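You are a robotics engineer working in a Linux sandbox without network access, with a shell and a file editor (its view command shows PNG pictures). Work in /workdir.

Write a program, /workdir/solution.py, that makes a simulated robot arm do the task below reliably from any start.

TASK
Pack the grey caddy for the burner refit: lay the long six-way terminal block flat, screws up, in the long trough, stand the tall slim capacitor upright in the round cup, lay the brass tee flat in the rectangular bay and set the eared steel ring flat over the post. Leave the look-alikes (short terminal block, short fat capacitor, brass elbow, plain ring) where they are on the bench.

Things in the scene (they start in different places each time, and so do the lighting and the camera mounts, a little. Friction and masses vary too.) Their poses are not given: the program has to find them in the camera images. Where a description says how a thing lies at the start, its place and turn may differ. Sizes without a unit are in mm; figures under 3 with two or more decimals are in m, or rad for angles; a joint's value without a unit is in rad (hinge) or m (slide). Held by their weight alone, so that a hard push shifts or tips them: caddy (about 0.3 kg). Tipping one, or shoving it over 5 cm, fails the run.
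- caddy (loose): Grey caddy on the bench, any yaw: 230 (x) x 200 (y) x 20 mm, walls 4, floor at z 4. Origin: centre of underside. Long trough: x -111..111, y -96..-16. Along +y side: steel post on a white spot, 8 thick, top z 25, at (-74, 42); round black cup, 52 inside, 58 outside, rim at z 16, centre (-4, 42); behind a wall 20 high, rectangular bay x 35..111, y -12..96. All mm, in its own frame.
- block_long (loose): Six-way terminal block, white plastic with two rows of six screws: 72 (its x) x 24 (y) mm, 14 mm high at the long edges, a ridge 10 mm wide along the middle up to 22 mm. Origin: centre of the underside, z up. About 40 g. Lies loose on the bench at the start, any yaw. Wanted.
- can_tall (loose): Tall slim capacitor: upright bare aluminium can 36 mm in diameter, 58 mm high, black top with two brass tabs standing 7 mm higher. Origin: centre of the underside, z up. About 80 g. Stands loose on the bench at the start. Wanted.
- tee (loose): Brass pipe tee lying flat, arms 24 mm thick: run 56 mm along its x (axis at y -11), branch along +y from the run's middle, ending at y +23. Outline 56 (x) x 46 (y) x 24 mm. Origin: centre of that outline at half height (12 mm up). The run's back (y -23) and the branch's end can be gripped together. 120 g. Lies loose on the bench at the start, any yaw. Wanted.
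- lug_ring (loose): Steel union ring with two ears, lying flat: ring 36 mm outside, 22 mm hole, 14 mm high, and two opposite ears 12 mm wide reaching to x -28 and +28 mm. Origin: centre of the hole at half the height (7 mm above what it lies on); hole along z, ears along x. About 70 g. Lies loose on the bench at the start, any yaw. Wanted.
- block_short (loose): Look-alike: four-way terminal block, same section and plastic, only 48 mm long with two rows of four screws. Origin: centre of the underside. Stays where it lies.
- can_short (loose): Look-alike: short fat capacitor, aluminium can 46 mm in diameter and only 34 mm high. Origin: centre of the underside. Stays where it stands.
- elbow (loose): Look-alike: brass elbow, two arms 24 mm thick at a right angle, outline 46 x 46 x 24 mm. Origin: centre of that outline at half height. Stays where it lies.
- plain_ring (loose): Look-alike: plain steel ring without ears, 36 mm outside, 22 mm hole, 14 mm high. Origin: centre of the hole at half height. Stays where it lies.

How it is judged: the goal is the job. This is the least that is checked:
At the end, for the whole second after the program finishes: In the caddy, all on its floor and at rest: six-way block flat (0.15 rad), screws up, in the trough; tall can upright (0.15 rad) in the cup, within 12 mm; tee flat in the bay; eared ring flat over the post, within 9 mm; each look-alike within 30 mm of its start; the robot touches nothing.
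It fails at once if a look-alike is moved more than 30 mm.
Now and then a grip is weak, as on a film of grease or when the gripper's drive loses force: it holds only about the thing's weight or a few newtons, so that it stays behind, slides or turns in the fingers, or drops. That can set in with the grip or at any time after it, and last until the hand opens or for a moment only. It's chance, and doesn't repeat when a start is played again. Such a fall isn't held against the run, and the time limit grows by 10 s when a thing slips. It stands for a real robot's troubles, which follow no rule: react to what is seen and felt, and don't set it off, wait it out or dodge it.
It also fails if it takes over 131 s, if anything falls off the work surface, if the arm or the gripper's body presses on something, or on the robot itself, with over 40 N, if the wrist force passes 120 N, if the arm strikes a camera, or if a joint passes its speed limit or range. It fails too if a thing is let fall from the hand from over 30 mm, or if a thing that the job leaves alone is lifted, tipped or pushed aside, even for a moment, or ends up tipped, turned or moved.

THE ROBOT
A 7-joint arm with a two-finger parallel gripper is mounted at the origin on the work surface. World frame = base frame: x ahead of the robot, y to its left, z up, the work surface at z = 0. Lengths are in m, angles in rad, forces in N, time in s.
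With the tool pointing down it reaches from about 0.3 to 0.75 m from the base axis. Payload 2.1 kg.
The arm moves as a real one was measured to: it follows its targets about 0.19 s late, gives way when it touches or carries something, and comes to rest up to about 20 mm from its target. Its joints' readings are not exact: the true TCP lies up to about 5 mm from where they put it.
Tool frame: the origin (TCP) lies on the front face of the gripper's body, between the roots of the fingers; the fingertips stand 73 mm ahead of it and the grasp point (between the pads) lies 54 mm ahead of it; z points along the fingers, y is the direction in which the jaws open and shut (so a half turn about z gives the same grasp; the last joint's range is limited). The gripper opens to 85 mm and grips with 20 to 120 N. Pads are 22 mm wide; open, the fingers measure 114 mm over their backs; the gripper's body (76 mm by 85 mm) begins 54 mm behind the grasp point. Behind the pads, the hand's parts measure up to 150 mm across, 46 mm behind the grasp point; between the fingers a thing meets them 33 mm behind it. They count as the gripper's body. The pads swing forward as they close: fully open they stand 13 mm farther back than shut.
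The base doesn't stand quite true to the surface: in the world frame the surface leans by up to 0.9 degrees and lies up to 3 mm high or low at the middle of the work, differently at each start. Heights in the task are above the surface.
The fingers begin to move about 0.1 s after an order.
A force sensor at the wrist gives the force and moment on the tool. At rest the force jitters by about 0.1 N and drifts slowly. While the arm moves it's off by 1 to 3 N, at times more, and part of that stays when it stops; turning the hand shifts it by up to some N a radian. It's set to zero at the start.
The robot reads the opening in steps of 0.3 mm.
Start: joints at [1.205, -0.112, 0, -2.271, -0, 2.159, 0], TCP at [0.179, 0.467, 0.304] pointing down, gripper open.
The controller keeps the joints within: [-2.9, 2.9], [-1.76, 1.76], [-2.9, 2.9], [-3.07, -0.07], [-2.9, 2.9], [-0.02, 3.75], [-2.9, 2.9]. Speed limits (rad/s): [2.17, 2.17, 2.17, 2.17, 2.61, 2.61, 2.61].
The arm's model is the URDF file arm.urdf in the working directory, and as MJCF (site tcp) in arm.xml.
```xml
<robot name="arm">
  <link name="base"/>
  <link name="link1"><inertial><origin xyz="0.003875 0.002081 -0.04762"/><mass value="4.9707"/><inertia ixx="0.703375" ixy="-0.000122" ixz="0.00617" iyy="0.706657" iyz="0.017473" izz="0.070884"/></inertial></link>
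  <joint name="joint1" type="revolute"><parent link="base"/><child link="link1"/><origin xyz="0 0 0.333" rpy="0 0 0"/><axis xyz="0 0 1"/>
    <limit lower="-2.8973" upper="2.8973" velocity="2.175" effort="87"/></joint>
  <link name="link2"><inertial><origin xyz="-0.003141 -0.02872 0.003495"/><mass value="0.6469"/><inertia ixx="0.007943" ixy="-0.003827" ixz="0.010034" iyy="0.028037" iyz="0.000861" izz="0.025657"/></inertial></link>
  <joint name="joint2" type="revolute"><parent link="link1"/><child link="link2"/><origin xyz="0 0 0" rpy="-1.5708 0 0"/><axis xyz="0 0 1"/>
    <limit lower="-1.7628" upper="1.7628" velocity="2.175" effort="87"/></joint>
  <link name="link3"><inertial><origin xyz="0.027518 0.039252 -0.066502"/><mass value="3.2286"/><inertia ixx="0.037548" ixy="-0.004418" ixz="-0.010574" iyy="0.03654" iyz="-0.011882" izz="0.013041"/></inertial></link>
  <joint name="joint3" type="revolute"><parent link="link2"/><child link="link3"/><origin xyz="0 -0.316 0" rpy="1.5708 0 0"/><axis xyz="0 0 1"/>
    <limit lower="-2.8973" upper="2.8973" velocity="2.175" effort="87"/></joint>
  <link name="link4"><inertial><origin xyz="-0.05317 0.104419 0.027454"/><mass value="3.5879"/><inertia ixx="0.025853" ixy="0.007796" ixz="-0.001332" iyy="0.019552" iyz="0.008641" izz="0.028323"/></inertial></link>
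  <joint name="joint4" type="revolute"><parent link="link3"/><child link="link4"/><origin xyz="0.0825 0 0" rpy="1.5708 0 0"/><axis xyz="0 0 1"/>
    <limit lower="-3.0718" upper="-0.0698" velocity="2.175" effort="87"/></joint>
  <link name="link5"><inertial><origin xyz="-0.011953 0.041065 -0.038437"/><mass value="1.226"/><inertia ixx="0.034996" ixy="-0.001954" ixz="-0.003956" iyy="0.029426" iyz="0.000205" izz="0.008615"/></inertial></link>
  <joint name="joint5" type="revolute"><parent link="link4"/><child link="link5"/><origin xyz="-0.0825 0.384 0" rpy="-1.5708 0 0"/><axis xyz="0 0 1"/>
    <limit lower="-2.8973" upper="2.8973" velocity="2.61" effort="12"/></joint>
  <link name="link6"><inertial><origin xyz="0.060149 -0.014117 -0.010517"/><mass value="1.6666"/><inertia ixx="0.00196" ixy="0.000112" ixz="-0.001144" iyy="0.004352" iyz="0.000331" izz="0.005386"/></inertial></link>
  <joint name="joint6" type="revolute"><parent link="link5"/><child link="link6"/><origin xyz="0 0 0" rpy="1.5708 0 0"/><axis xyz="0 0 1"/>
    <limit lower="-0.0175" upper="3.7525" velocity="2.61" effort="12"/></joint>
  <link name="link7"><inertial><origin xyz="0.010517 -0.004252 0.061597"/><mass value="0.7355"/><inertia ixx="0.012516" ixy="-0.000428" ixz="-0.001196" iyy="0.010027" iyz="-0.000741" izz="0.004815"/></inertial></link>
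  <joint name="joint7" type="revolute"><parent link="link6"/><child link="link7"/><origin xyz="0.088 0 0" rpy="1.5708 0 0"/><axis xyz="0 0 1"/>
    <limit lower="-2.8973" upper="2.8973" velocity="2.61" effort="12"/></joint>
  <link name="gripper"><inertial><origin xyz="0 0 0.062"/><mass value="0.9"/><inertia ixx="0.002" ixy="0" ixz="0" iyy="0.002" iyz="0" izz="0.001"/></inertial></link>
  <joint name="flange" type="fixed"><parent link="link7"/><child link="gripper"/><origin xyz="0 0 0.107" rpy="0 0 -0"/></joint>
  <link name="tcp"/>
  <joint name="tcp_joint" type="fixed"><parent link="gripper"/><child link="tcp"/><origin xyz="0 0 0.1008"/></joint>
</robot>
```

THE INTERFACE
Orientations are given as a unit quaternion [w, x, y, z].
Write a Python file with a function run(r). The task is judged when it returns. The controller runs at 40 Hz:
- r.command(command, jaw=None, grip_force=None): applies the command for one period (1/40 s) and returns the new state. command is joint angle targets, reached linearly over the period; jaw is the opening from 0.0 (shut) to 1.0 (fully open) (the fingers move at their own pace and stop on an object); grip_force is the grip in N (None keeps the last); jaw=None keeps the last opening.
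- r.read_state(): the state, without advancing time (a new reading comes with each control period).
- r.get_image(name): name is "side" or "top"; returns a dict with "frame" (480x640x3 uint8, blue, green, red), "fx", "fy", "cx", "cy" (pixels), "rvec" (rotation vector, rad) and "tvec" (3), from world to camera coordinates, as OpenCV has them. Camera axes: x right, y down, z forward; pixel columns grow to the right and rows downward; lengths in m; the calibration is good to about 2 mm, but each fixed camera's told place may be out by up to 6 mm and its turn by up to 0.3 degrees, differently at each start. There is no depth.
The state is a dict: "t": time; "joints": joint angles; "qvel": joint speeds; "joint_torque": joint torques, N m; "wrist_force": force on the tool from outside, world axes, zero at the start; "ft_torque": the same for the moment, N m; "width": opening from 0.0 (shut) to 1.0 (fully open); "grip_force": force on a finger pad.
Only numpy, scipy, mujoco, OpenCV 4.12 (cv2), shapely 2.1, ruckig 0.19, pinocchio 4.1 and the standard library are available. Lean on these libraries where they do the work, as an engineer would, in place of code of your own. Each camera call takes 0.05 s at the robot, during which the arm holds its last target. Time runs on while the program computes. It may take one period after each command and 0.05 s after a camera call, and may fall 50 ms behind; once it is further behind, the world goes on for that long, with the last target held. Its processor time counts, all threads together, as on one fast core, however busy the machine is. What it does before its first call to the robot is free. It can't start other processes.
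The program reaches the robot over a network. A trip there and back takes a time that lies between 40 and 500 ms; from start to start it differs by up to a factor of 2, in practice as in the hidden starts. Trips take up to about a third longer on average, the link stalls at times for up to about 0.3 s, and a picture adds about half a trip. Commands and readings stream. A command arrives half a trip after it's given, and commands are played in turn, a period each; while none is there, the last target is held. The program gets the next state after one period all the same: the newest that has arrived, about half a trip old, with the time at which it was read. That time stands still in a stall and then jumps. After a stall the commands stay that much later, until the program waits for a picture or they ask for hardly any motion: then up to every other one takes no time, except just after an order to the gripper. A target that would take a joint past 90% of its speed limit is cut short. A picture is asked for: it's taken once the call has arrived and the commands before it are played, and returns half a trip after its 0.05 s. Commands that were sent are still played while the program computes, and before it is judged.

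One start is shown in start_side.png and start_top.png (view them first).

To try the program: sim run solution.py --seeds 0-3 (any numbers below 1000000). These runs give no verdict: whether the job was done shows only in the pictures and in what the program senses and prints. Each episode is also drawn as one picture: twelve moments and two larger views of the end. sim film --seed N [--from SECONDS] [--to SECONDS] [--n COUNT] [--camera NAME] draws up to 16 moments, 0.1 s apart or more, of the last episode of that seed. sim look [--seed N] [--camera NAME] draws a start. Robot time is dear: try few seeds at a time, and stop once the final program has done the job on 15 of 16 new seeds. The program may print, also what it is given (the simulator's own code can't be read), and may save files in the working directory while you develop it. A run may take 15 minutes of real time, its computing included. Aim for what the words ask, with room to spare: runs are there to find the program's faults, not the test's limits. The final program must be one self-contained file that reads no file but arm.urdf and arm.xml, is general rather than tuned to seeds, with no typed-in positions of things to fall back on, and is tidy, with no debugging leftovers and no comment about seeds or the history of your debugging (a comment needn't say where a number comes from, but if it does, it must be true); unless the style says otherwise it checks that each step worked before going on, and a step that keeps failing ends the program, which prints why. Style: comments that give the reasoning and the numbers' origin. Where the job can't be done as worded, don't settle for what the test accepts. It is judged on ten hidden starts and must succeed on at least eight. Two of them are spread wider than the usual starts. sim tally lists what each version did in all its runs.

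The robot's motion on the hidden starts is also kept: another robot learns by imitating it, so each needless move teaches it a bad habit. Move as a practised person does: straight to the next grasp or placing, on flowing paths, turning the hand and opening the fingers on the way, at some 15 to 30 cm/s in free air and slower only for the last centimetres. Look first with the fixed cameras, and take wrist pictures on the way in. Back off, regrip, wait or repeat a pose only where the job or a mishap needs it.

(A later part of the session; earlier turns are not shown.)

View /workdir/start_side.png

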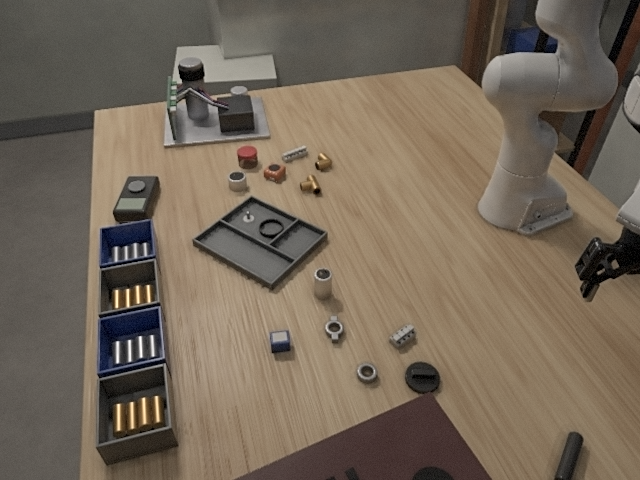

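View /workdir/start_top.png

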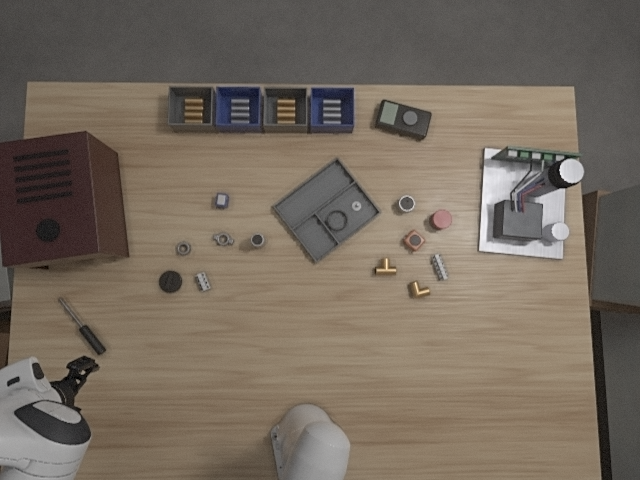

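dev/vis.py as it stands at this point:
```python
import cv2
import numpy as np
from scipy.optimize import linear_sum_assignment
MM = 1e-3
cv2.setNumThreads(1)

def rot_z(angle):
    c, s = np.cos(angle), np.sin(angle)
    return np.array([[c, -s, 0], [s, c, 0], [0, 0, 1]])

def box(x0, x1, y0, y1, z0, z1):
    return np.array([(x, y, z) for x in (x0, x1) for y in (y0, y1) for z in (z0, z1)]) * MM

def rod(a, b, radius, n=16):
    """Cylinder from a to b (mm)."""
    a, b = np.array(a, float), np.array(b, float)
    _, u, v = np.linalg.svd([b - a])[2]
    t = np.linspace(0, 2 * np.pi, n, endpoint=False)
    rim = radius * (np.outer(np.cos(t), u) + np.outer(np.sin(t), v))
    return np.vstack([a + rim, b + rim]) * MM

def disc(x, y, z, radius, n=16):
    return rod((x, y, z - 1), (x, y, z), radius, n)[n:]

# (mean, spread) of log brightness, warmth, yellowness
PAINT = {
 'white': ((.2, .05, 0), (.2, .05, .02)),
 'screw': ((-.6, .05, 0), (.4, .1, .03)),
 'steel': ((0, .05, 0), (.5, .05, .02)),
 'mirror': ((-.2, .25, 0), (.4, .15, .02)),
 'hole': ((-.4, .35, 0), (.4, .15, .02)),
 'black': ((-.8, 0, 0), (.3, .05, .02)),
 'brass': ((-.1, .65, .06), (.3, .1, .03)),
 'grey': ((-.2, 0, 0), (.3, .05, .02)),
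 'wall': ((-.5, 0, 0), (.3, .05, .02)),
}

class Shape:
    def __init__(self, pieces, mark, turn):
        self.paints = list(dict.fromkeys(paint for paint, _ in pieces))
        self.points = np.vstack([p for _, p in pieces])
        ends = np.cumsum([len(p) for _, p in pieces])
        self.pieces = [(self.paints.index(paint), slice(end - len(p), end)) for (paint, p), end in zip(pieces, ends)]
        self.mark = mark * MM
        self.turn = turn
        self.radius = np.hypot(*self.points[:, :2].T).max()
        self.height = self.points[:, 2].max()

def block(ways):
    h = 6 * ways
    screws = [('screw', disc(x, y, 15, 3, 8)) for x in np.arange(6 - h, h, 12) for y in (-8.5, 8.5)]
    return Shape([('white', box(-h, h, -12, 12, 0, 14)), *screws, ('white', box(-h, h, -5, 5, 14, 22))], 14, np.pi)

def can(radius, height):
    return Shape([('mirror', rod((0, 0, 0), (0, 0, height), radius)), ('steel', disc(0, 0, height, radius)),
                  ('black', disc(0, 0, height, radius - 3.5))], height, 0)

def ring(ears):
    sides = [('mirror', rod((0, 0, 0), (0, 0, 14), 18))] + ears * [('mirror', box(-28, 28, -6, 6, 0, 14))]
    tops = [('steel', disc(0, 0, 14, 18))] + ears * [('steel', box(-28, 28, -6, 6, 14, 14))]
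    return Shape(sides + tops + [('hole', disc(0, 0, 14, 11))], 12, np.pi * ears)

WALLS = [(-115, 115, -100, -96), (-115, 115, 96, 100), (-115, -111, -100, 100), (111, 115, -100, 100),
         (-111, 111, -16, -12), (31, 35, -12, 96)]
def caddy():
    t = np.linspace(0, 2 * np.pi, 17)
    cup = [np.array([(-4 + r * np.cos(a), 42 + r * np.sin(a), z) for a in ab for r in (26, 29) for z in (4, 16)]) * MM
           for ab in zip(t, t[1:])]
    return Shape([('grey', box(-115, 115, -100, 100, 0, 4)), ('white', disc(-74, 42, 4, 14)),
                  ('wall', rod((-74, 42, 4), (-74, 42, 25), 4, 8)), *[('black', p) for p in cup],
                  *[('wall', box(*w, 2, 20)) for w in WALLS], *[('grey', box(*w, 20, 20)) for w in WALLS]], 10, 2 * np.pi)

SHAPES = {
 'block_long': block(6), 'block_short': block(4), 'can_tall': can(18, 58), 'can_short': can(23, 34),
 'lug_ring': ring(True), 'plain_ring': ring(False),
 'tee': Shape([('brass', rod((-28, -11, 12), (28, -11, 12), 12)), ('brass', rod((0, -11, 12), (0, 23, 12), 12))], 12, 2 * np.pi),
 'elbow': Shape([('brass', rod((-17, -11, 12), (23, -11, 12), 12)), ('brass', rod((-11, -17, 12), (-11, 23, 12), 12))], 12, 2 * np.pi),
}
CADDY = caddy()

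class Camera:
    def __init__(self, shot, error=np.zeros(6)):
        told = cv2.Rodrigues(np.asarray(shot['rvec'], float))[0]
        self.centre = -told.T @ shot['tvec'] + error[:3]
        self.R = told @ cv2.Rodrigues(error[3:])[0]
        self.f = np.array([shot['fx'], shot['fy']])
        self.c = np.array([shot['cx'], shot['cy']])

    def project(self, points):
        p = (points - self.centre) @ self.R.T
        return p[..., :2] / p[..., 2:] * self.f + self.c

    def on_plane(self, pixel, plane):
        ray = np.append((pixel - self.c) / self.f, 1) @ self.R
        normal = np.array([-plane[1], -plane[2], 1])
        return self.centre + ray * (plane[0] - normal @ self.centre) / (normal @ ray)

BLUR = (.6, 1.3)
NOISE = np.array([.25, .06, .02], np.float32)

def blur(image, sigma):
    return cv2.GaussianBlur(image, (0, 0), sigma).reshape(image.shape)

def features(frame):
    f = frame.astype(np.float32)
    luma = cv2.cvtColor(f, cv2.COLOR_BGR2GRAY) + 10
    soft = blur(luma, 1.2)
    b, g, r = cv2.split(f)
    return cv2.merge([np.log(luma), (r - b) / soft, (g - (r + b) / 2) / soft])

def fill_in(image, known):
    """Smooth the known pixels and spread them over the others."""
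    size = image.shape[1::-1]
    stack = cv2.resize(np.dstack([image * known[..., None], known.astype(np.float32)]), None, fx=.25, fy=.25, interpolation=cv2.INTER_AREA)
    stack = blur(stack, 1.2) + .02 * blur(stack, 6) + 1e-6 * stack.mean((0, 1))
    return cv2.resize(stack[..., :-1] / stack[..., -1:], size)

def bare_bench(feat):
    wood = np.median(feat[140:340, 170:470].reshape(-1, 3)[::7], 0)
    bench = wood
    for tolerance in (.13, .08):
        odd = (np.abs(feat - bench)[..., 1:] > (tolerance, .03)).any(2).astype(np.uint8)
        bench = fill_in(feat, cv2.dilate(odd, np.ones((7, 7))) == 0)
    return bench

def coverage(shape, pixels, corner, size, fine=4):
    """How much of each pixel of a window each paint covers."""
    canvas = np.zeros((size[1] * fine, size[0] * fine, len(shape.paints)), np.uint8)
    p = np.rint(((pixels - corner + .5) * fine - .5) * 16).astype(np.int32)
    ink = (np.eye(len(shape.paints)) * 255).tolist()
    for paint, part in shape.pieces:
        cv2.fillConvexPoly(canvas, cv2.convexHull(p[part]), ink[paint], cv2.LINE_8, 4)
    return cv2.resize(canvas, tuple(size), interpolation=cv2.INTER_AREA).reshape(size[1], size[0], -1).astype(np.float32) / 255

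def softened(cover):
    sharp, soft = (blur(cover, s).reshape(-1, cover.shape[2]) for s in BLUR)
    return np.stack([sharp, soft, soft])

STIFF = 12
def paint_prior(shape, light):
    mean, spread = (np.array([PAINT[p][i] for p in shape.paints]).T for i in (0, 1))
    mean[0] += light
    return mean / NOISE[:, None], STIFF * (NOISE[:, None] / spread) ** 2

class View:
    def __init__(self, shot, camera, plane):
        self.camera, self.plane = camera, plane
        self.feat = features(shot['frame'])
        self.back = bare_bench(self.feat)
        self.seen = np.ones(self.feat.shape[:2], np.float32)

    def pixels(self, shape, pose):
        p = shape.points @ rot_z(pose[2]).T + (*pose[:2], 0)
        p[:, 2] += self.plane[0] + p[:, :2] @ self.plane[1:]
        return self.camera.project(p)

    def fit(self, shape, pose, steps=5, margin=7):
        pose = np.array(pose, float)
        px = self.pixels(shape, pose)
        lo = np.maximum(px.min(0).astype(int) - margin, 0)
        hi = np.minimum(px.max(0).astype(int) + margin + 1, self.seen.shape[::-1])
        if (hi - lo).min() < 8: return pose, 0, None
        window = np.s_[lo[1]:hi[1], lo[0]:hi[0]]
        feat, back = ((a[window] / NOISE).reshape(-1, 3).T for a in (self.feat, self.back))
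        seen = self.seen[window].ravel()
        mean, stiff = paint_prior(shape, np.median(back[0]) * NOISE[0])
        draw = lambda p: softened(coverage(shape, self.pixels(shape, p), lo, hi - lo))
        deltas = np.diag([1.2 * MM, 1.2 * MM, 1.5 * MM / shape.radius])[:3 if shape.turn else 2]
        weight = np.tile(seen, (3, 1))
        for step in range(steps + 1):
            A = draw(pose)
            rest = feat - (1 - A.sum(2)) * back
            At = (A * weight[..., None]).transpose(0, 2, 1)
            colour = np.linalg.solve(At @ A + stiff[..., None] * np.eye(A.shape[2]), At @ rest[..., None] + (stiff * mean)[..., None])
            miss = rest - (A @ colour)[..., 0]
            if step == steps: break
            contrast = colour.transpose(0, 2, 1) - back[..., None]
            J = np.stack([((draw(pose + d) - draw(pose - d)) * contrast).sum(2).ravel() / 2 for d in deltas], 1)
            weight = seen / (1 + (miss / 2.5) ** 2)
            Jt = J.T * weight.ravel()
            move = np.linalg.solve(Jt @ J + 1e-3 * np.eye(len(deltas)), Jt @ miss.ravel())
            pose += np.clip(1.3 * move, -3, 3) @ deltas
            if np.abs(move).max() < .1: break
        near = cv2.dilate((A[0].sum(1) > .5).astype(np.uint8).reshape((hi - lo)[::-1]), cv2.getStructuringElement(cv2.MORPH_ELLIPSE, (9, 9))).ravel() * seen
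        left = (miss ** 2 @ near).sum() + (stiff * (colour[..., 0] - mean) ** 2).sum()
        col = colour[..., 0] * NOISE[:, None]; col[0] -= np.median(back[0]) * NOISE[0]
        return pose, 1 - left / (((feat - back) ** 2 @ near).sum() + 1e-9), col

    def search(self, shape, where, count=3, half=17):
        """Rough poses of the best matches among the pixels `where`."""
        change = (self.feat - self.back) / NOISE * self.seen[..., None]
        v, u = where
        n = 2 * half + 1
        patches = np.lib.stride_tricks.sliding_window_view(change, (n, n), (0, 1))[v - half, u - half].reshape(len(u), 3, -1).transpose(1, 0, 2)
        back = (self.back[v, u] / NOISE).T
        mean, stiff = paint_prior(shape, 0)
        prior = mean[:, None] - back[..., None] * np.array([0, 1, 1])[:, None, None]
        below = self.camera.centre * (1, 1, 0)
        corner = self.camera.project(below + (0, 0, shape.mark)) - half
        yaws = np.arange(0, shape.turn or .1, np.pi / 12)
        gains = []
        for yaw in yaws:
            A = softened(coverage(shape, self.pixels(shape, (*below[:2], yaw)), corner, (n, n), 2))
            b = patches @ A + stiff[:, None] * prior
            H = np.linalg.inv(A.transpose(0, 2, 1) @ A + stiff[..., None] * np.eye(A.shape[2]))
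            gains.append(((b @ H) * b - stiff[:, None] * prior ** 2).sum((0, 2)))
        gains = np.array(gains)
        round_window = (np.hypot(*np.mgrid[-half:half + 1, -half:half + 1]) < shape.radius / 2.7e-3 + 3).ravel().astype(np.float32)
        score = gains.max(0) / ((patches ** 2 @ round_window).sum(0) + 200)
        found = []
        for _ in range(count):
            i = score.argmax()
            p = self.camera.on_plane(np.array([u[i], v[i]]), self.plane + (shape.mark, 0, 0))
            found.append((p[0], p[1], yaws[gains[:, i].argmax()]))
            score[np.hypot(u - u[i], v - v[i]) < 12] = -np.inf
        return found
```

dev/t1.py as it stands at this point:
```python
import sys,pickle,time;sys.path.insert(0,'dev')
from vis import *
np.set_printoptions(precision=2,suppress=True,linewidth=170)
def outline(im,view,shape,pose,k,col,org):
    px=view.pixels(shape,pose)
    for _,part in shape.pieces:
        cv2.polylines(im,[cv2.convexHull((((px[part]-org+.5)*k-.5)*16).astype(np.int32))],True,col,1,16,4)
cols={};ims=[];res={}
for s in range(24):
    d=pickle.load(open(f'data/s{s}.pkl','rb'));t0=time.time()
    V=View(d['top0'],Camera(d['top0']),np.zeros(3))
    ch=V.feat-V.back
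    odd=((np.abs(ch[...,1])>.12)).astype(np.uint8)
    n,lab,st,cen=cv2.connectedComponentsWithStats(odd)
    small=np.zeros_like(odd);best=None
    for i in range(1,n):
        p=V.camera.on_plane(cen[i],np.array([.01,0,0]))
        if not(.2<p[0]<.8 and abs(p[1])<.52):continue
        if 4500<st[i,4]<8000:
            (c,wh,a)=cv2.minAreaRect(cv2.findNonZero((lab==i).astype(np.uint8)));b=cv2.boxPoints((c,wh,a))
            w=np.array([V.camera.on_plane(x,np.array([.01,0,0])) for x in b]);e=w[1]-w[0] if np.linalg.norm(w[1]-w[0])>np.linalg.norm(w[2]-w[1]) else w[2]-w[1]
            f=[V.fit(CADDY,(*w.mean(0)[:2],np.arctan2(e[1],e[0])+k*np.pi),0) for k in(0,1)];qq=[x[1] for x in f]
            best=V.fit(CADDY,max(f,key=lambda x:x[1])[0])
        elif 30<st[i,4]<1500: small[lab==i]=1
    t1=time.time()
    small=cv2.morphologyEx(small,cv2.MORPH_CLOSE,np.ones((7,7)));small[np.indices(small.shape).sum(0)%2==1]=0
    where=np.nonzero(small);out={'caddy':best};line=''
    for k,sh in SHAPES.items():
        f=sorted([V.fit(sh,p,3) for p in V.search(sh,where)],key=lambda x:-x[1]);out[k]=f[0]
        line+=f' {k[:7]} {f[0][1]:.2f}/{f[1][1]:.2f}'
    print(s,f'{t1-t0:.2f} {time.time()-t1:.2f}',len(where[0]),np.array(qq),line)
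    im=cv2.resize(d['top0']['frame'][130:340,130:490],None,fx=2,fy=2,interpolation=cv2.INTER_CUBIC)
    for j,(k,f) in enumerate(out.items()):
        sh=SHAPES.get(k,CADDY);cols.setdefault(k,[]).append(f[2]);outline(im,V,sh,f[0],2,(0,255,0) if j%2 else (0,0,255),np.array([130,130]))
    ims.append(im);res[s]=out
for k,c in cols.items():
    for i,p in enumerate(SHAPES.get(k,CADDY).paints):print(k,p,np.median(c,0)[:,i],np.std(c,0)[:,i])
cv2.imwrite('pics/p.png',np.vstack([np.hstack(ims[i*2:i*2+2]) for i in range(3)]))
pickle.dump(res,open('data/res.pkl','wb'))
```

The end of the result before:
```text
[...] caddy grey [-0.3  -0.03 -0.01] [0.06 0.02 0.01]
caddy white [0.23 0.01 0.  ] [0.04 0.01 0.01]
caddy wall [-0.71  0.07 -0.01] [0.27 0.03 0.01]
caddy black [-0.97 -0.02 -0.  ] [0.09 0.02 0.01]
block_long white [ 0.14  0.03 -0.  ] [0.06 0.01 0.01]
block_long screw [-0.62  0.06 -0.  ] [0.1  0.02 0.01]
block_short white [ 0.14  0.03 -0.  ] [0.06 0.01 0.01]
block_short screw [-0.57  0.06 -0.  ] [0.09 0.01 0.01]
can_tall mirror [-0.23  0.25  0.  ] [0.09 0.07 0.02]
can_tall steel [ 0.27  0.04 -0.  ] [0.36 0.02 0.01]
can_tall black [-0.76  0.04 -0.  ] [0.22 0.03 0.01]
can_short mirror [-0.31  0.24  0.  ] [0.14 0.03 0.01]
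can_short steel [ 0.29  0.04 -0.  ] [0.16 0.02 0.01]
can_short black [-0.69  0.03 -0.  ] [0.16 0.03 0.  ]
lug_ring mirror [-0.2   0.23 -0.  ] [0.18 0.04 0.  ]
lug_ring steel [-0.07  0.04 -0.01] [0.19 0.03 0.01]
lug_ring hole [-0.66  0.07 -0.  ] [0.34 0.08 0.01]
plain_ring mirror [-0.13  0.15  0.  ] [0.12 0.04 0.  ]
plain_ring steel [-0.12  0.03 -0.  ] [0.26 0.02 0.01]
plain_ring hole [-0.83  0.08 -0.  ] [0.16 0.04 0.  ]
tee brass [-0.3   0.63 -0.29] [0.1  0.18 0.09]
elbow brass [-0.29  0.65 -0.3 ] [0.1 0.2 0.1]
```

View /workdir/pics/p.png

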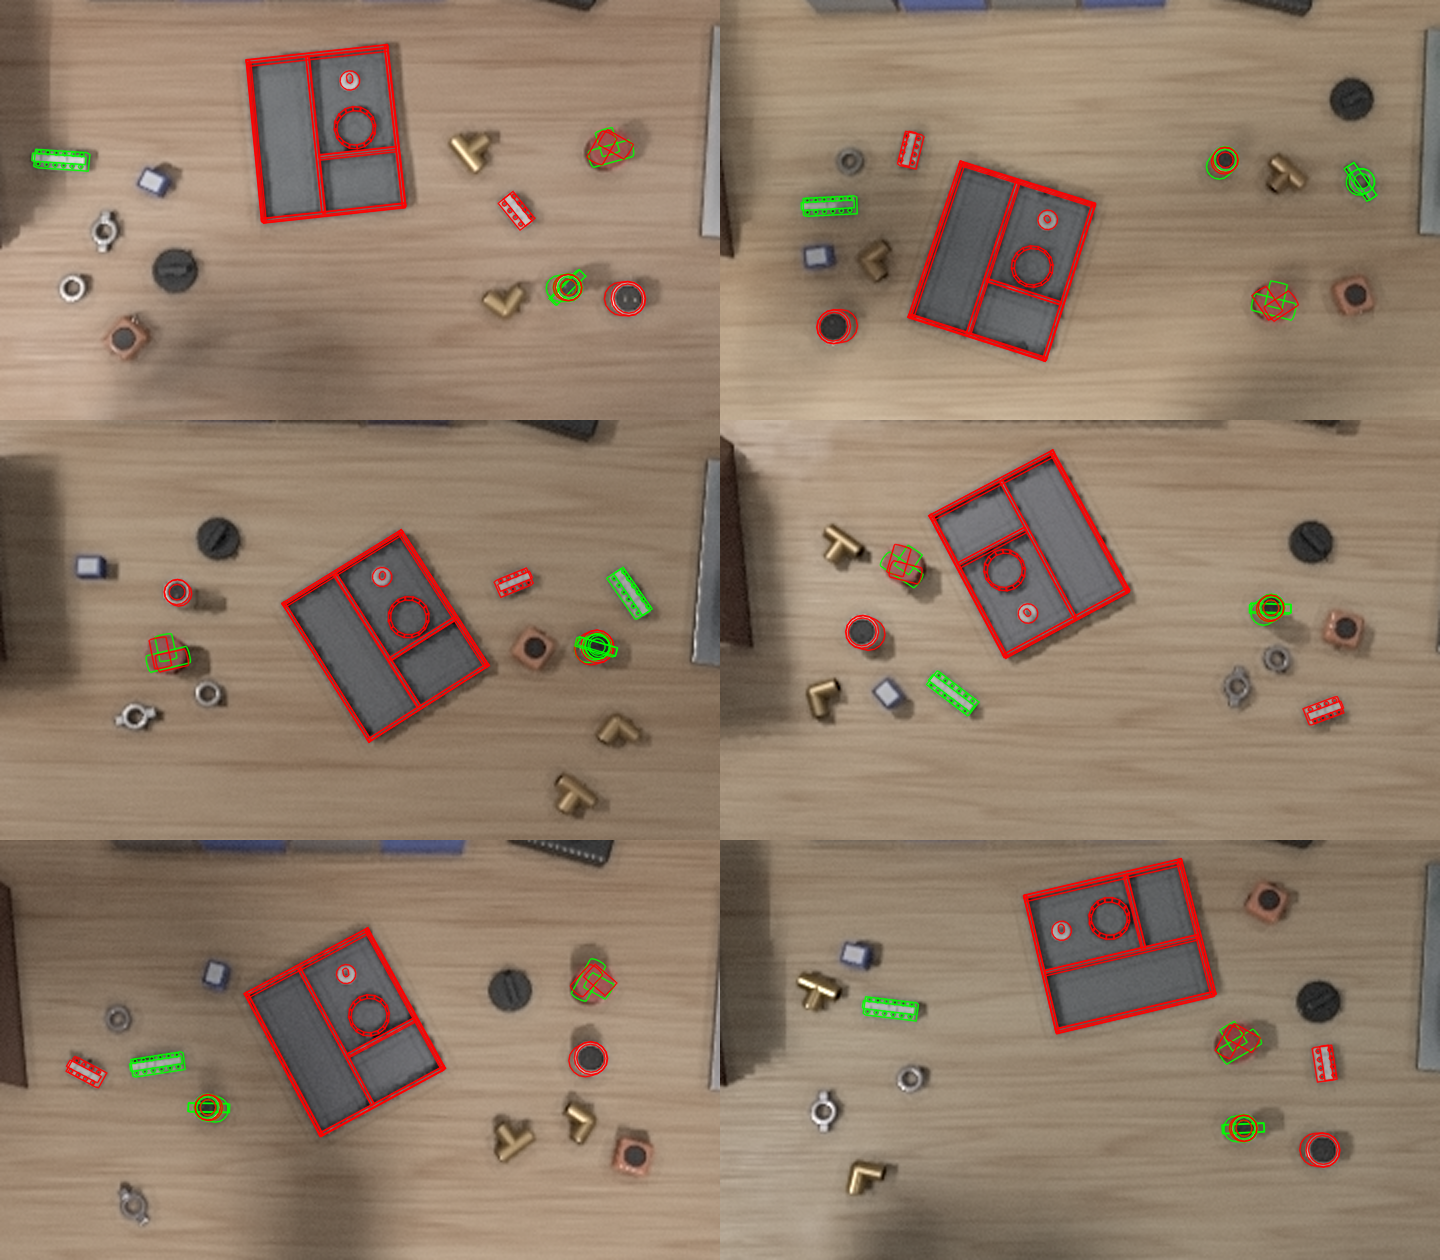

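```bash
cd /workdir; python - <<'E'
s=open('dev/vis.py').read()
a=s.index('def fill_in');b=s.index('def coverage')
s=s[:a]+'''def bare_bench(feat):
    small = cv2.resize(feat, None, fx=1 / 4, fy=1 / 4, interpolation=cv2.INTER_AREA)
    bench = np.median(small[35:85, 40:120].reshape(-1, 3), 0)
    for tolerance in (.1, .06):
        change = np.abs(small - bench)
        odd = ((change[..., 1] > tolerance) | (change[..., 2] > .025)).astype(np.uint8)
        wood = (1 - cv2.dilate(odd, np.ones((3, 3)))).astype(np.float32)
        stack = cv2.merge([*cv2.split(small * wood[..., None]), wood])
        stack = blur(stack, 1.2) + .02 * blur(stack, 5) + 1e-6 * np.float32(cv2.mean(stack))
        bench = stack[..., :3] / stack[..., 3:]
    return cv2.resize(bench, feat.shape[1::-1])

'''+s[b:]
a=s.index('def coverage')
s=s[:a]+'''def coverage(shape, pixels, corner, size, fine=4):
    """How much of each pixel of a window each paint covers."""
    count = len(shape.paints)
    canvas = np.zeros((size[1] * fine, size[0] * fine, count), np.uint8)
    p = np.rint(((pixels - corner + .5) * fine - .5) * 16).astype(np.int32)
    ink = (np.eye(count + 1, count) * 255).tolist()
    for paint, part in shape.pieces:
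        cv2.fillConvexPoly(canvas, cv2.convexHull(p[part]), ink[paint], cv2.LINE_8, 4)
    cover = cv2.resize(canvas, tuple(size), interpolation=cv2.INTER_AREA).reshape(size[1], size[0], -1) * np.float32(1 / 255)
    sharp, soft = (blur(cover, s).reshape(-1, count) for s in BLUR)
    return np.stack([sharp, soft, soft])

def paint_prior(shape, cover):
    mean, spread = (np.array([PAINT[p][i] for p in shape.paints], np.float32).T for i in (0, 1))
    return mean / NOISE[:, None], .3 * (cover[0].sum(0) + 5) * (NOISE[:, None] / spread) ** 2

class View:
    def __init__(self, shot, camera, plane):
        self.camera, self.plane = camera, plane
        self.feat = features(shot['frame'])
        self.back = bare_bench(self.feat)
        self.seen = np.ones(self.feat.shape[:2], np.float32)

    def pixels(self, shape, pose):
        p = shape.points @ rot_z(pose[2]).T + (*pose[:2], 0)
        p[:, 2] += self.plane[0] + p[:, :2] @ self.plane[1:]
        return self.camera.project(p)

    def fit(self, shape, pose, steps=6, margin=7):
        pose = np.array(pose, float)
        px = self.pixels(shape, pose)
        lo = np.maximum(px.min(0).astype(int) - margin, 0)
        hi = np.minimum(px.max(0).astype(int) + margin + 1, self.seen.shape[::-1])
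        if (hi - lo).min() < 8: return pose, 0, None
        window = np.s_[lo[1]:hi[1], lo[0]:hi[0]]
        rows, columns = (hi - lo)[::-1]
        feat, back = (np.ascontiguousarray((a[window] / NOISE).reshape(-1, 3).T) for a in (self.feat, self.back))
        seen = self.seen[window].ravel()
        draw = lambda p: coverage(shape, self.pixels(shape, p), lo, hi - lo)
        per_pixel = np.linalg.inv([(self.pixels(shape, pose + d) - px).mean(0) / MM for d in np.eye(2, 3) * MM])
        twist = 1.5 * MM / shape.radius
        weight = np.tile(seen, (3, 1))
        A = draw(pose)
        mean, stiff = paint_prior(shape, A)
        mean[0] += np.median(back[0])
        settled = False
        for step in range(steps + 1):
            rest = feat - (1 - A.sum(2)) * back
            At = (A * weight[..., None]).transpose(0, 2, 1)
            colour = np.linalg.solve(At @ A + stiff[..., None] * np.eye(A.shape[2], dtype=np.float32), At @ rest[..., None] + (stiff * mean)[..., None])
            miss = rest - (A @ colour)[..., 0]
            if settled or step == steps: break
            contrast = colour.transpose(0, 2, 1) - back[..., None]
            down, right = np.gradient(A.reshape(3, rows, columns, -1), axis=(1, 2))
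            rates = [-right, -down] + ([draw(pose + (0, 0, twist)) - A] if shape.turn else [])
            J = np.stack([np.einsum('cpk,cpk->cp', r.reshape(A.shape), contrast).ravel() for r in rates])
            weight = seen / (1 + (miss / 2.5) ** 2)
            Jw = J * weight.ravel()
            move = np.clip(np.linalg.solve(Jw @ J.T + 1e-3 * np.eye(len(J)), Jw @ miss.ravel()), -2, 2)
            pose += (*move[:2] @ per_pixel, twist * move[2:].sum())
            settled = np.abs(move).max() < .06
            A = draw(pose)
        near = cv2.dilate((A[0].sum(1) > .5).astype(np.uint8).reshape(rows, columns), cv2.getStructuringElement(cv2.MORPH_ELLIPSE, (9, 9))).ravel() * seen
        left = (miss ** 2 @ near).sum() + (stiff * (colour[..., 0] - mean) ** 2).sum()
        col = colour[..., 0] * NOISE[:, None]; col[0] -= np.median(back[0]) * NOISE[0]
        return pose, 1 - left / (((feat - back) ** 2 @ near).sum() + 1e-9), col

    def search(self, shapes, where, count=3, half=16):
        """Rough poses of the best matches among the pixels `where`."""
        change = (self.feat - self.back) * (self.seen[..., None] / NOISE)
        v, u = where
        n = 2 * half + 1
        windows = np.lib.stride_tricks.sliding_window_view(np.moveaxis(change, 2, 0), (n, n), (1, 2))
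        patches = np.ascontiguousarray(windows[:, v - half, u - half]).reshape(3, len(u), -1)
        energy = (patches ** 2).sum(0)
        back = (self.back[v, u] * (0, 1, 1) / NOISE).T
        below = self.camera.centre * (1, 1, 0)
        for shape in shapes:
            corner = self.camera.project(below + (0, 0, shape.mark)) - half
            yaws = np.arange(0, shape.turn or .1, np.pi / 10)
            A = np.array([coverage(shape, self.pixels(shape, (*below[:2], yaw)), corner, (n, n), 2) for yaw in yaws])
            mean, stiff = paint_prior(shape, A[0])
            prior = mean[:, None] - back[..., None]
            overlap = (patches @ A.transpose(1, 2, 0, 3).reshape(3, n * n, -1)).reshape(3, len(u), len(yaws), -1)
            b = overlap.transpose(2, 0, 1, 3) + stiff[:, None] * prior
            H = np.linalg.inv(A.transpose(0, 1, 3, 2) @ A + stiff[..., None] * np.eye(A.shape[3]))
            gains = ((b @ H) * b - stiff[:, None] * prior ** 2).sum((1, 3))
            around = np.hypot(*np.mgrid[-half:half + 1, -half:half + 1]) < shape.radius / 2.7e-3 + 3
            score = gains.max(0) / (energy @ around.ravel() + 200)
            found = []
            while len(found) < count and score.max() > 0:
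                i = score.argmax()
                p = self.camera.on_plane(np.array([u[i], v[i]]), self.plane + (shape.mark, 0, 0))
                found.append((p[0], p[1], yaws[gains[:, i].argmax()]))
                score[np.hypot(u - u[i], v - v[i]) < 12] = 0
            yield found
'''
s=s.replace("self.paints = list(dict.fromkeys(paint for paint, _ in pieces))","self.paints = list(dict.fromkeys(paint for paint, _ in pieces if paint))").replace("(self.paints.index(paint), slice","((self.paints + [None]).index(paint), slice")
s=s.replace("[('hole', disc(0, 0, 14, 11))]","[('hole', disc(0, 0, 14, 11))]")
a=s.index('PAINT = {');b=s.index('class Shape')
s=s[:a]+'''PAINT = {
 'white': ((.2, .03, 0), (.2, .04, .02)),
 'screw': ((-.6, .05, 0), (.3, .05, .02)),
 'steel': ((.1, .04, 0), (.5, .04, .02)),
 'mirror': ((-.2, .25, 0), (.3, .1, .02)),
 'hole': ((-.4, .35, 0), (.25, .06, .02)),
 'black': ((-.9, .02, 0), (.25, .04, .02)),
 'brass': ((-.1, .6, .06), (.3, .1, .02)),
 'grey': ((-.3, 0, 0), (.3, .05, .02)),
 'wall': ((-.6, .03, 0), (.3, .05, .02)),
}

'''+s[b:]
open('dev/vis.py','w').write(s)
s=open('dev/t1.py').read()
s=s.replace("small[np.indices(small.shape).sum(0)%2==1]=0","small[1::2]=0;small[:,1::2]=0")
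s=s.replace("for k,sh in SHAPES.items():\n        f=sorted([V.fit(sh,p,3) for p in V.search(sh,where)],key=lambda x:-x[1]);out[k]=f[0]","for (k,sh),c in zip(SHAPES.items(),V.search(SHAPES.values(),where)):\n        f=sorted([V.fit(sh,p,4) for p in c],key=lambda x:-x[1])+[(0,0)];out[k]=f[0]")
open('dev/t1.py','w').write(s)
E
export OPENBLAS_NUM_THREADS=1; python dev/t1.py
```

View /workdir/pics/p.png

```text
0 0.14 0.37 644 [0.97 0.97]  block_l 0.89/0.67 block_s 0.90/0.81 can_tal 0.90/0.82 can_sho 0.89/0.83 lug_rin 0.71/0.71 plain_r 0.78/0.75 tee 0.60/0.60 elbow 0.68/0.59
1 0.16 0.32 654 [0.97 0.97]  block_l 0.87/0.58 block_s 0.87/0.73 can_tal 0.93/0.90 can_sho 0.95/0.86 lug_rin 0.88/0.76 plain_r 0.85/0.80 tee 0.52/0.51 elbow 0.57/0.44
2 0.11 0.34 657 [0.96 0.96]  block_l 0.92/0.65 block_s 0.88/0.78 can_tal 0.90/0.90 can_sho 0.95/0.83 lug_rin 0.81/0.78 plain_r 0.81/0.79 tee 0.54/0.42 elbow 0.56/0.51
3 0.18 0.40 599 [0.95 0.96]  block_l 0.91/0.62 block_s 0.85/0.79 can_tal 0.92/0.82 can_sho 0.90/0.84 lug_rin 0.81/0.68 plain_r 0.77/0.74 tee 0.57/0.50 elbow 0.54/0.54
4 0.09 0.31 660 [0.97 0.97]  block_l 0.92/0.61 block_s 0.89/0.78 can_tal 0.91/0.86 can_sho 0.91/0.84 lug_rin 0.81/0.72 plain_r 0.78/0.76 tee 0.64/0.53 elbow 0.61/0.60
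5 0.16 0.44 681 [0.97 0.96]  block_l 0.91/0.69 block_s 0.90/0.75 can_tal 0.93/0.86 can_sho 0.91/0.83 lug_rin 0.71/0.70 plain_r 0.75/0.74 tee 0.55/0.47 elbow 0.60/0.40
6 0.22 0.29 553 [0.97 0.97]  block_l 0.91/0.60 block_s 0.93/0.78 can_tal 0.86/0.83 can_sho 0.88/0.75 lug_rin 0.84/0.74 plain_r 0.82/0.76 tee 0.59/0.40 elbow 0.54/0.49
7 0.15 0.38 660 [0.96 0.95]  block_l 0.94/0.63 block_s 0.93/0.82 can_tal 0.91/0.86 can_sho 0.93/0.82 lug_rin 0.83/0.74 plain_r 0.77/0.77 tee 0.54/0.44 elbow 0.55/0.42
8 0.08 0.37 649 [0.96 0.96]  block_l 0.83/0.62 block_s 0.89/0.70 can_tal 0.90/0.87 can_sho 0.93/0.82 lug_rin 0.84/0.74 plain_r 0.79/0.78 tee 0.59/0.56 elbow 0.64/0.57
9 0.11 0.34 625 [0.97 0.97]  block_l 0.92/0.67 block_s 0.93/0.78 can_tal 0.93/0.88 can_sho 0.92/0.80 lug_rin 0.75/0.75 plain_r 0.82/0.82 tee 0.55/0.49 elbow 0.56/0.46
10 0.15 0.33 591 [0.97 0.97]  block_l 0.93/0.69 block_s 0.94/0.78 can_tal 0.88/0.86 can_sho 0.92/0.80 lug_rin 0.89/0.77 plain_r 0.85/0.84 tee 0.62/0.53 elbow 0.62/0.60
11 0.14 0.41 614 [0.97 0.97]  block_l 0.92/0.57 block_s 0.89/0.80 can_tal 0.92/0.88 can_sho 0.94/0.85 lug_rin 0.87/0.77 plain_r 0.82/0.79 tee 0.70/0.59 elbow 0.65/0.64
12 0.17 0.44 595 [0.96 0.95]  block_l 0.89/0.53 block_s 0.83/0.81 can_tal 0.88/0.82 can_sho 0.90/0.85 lug_rin 0.82/0.73 plain_r 0.81/0.80 tee 0.38/0.37 elbow 0.41/0.38
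13 0.17 0.34 603 [0.97 0.97]  block_l 0.93/0.72 block_s 0.93/0.78 can_tal 0.90/0.72 can_sho 0.82/0.80 lug_rin 0.74/0.73 plain_r 0.82/0.80 tee 0.55/0.18 elbow 0.52/0.27
14 0.13 0.37 712 [0.95 0.96]  block_l 0.86/0.67 block_s 0.91/0.73 can_tal 0.94/0.75 can_sho 0.88/0.84 lug_rin 0.82/0.71 plain_r 0.76/0.75 tee 0.67/0.53 elbow 0.65/0.55
15 0.13 0.34 510 [0.97 0.96]  block_l 0.90/0.70 block_s 0.94/0.81 can_tal 0.79/0.70 can_sho 0.82/0.80 lug_rin 0.83/0.73 plain_r 0.81/0.78 tee 0.48/0.35 elbow 0.45/0.43
16 0.14 0.33 636 [0.96 0.96]  block_l 0.84/0.69 block_s 0.93/0.74 can_tal 0.94/0.87 can_sho 0.91/0.85 lug_rin 0.76/0.74 plain_r 0.80/0.80 tee 0.56/0.45 elbow 0.53/0.51
17 0.11 0.31 610 [0.98 0.97]  block_l 0.91/0.58 block_s 0.82/0.77 can_tal 0.84/0.82 can_sho 0.90/0.77 lug_rin 0.82/0.73 plain_r 0.74/0.74 tee 0.42/0.40 elbow 0.46/0.39
18 0.15 0.32 714 [0.96 0.96]  block_l 0.92/0.71 block_s 0.94/0.78 can_tal 0.91/0.83 can_sho 0.91/0.83 lug_rin 0.73/0.72 plain_r 0.78/0.73 tee 0.58/0.55 elbow 0.57/0.56
19 0.11 0.32 627 [0.97 0.96]  block_l 0.85/0.65 block_s 0.89/0.74 can_tal 0.82/0.80 can_sho 0.84/0.78 lug_rin 0.74/0.73 plain_r 0.80/0.77 tee 0.59/0.56 elbow 0.64/0.57
20 0.12 0.32 599 [0.96 0.97]  block_l 0.90/0.74 block_s 0.94/0.76 can_tal 0.92/0.88 can_sho 0.93/0.86 lug_rin 0.87/0.74 plain_r 0.80/0.79 tee 0.47/0.45 elbow 0.45/0.44
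21 0.22 0.40 580 [0.97 0.95]  block_l 0.90/0.65 block_s 0.92/0.79 can_tal 0.91/0.74 can_sho 0.82/0.73 lug_rin 0.86/0.72 plain_r 0.80/0.77 tee 0.58/0.52 elbow 0.71/0.52
22 0.21 0.37 698 [0.94 0.95]  block_l 0.78/0.62 block_s 0.90/0.70 can_tal 0.87/0.86 can_sho 0.92/0.82 lug_rin 0.85/0.72 plain_r 0.75/0.74 tee 0.68/0.55 elbow 0.63/0.62
23 0.17 0.39 747 [0.97 0.96]  block_l 0.93/0.70 block_s 0.92/0.78 can_tal 0.89/0.81 can_sho 0.90/0.84 lug_rin 0.87/0.71 plain_r 0.84/0.78 tee 0.52/0.42 elbow 0.55/0.45
caddy grey [-0.31 -0.02 -0.  ] [0.05 0.01 0.01]
caddy white [0.22 0.01 0.  ] [0.04 0.   0.01]
caddy wall [-0.68  0.04 -0.  ] [0.16 0.01 0.01]
caddy black [-0.96 -0.   -0.  ] [0.07 0.01 0.01]
block_long white [ 0.16  0.03 -0.  ] [0.04 0.01 0.01]
block_long screw [-0.64  0.05 -0.  ] [0.09 0.01 0.01]
block_short white [ 0.16  0.03 -0.  ] [0.04 0.01 0.01]
block_short screw [-0.6   0.05 -0.  ] [0.08 0.01 0.01]
can_tall mirror [-0.23  0.25  0.  ] [0.07 0.04 0.01]
can_tall steel [ 0.27  0.04 -0.  ] [0.37 0.01 0.  ]
can_tall black [-0.81  0.04 -0.  ] [0.1  0.02 0.  ]
can_short mirror [-0.32  0.24  0.  ] [0.12 0.03 0.01]
can_short steel [ 0.29  0.04 -0.  ] [0.16 0.01 0.01]
can_short black [-0.75  0.03 -0.  ] [0.12 0.02 0.  ]
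lug_ring mirror [-0.46  0.23 -0.  ] [0.19 0.04 0.01]
lug_ring steel [-0.07  0.03 -0.01] [0.17 0.01 0.01]
lug_ring hole [-0.5   0.25 -0.  ] [0.16 0.04 0.01]
plain_ring mirror [-0.25  0.18 -0.  ] [0.22 0.08 0.01]
plain_ring steel [-0.09  0.02 -0.  ] [0.35 0.02 0.01]
plain_ring hole [-0.54  0.24 -0.  ] [0.14 0.04 0.01]
tee brass [-0.26  0.46  0.04] [0.06 0.02 0.01]
elbow brass [-0.27  0.47  0.04] [0.1  0.08 0.01]
```

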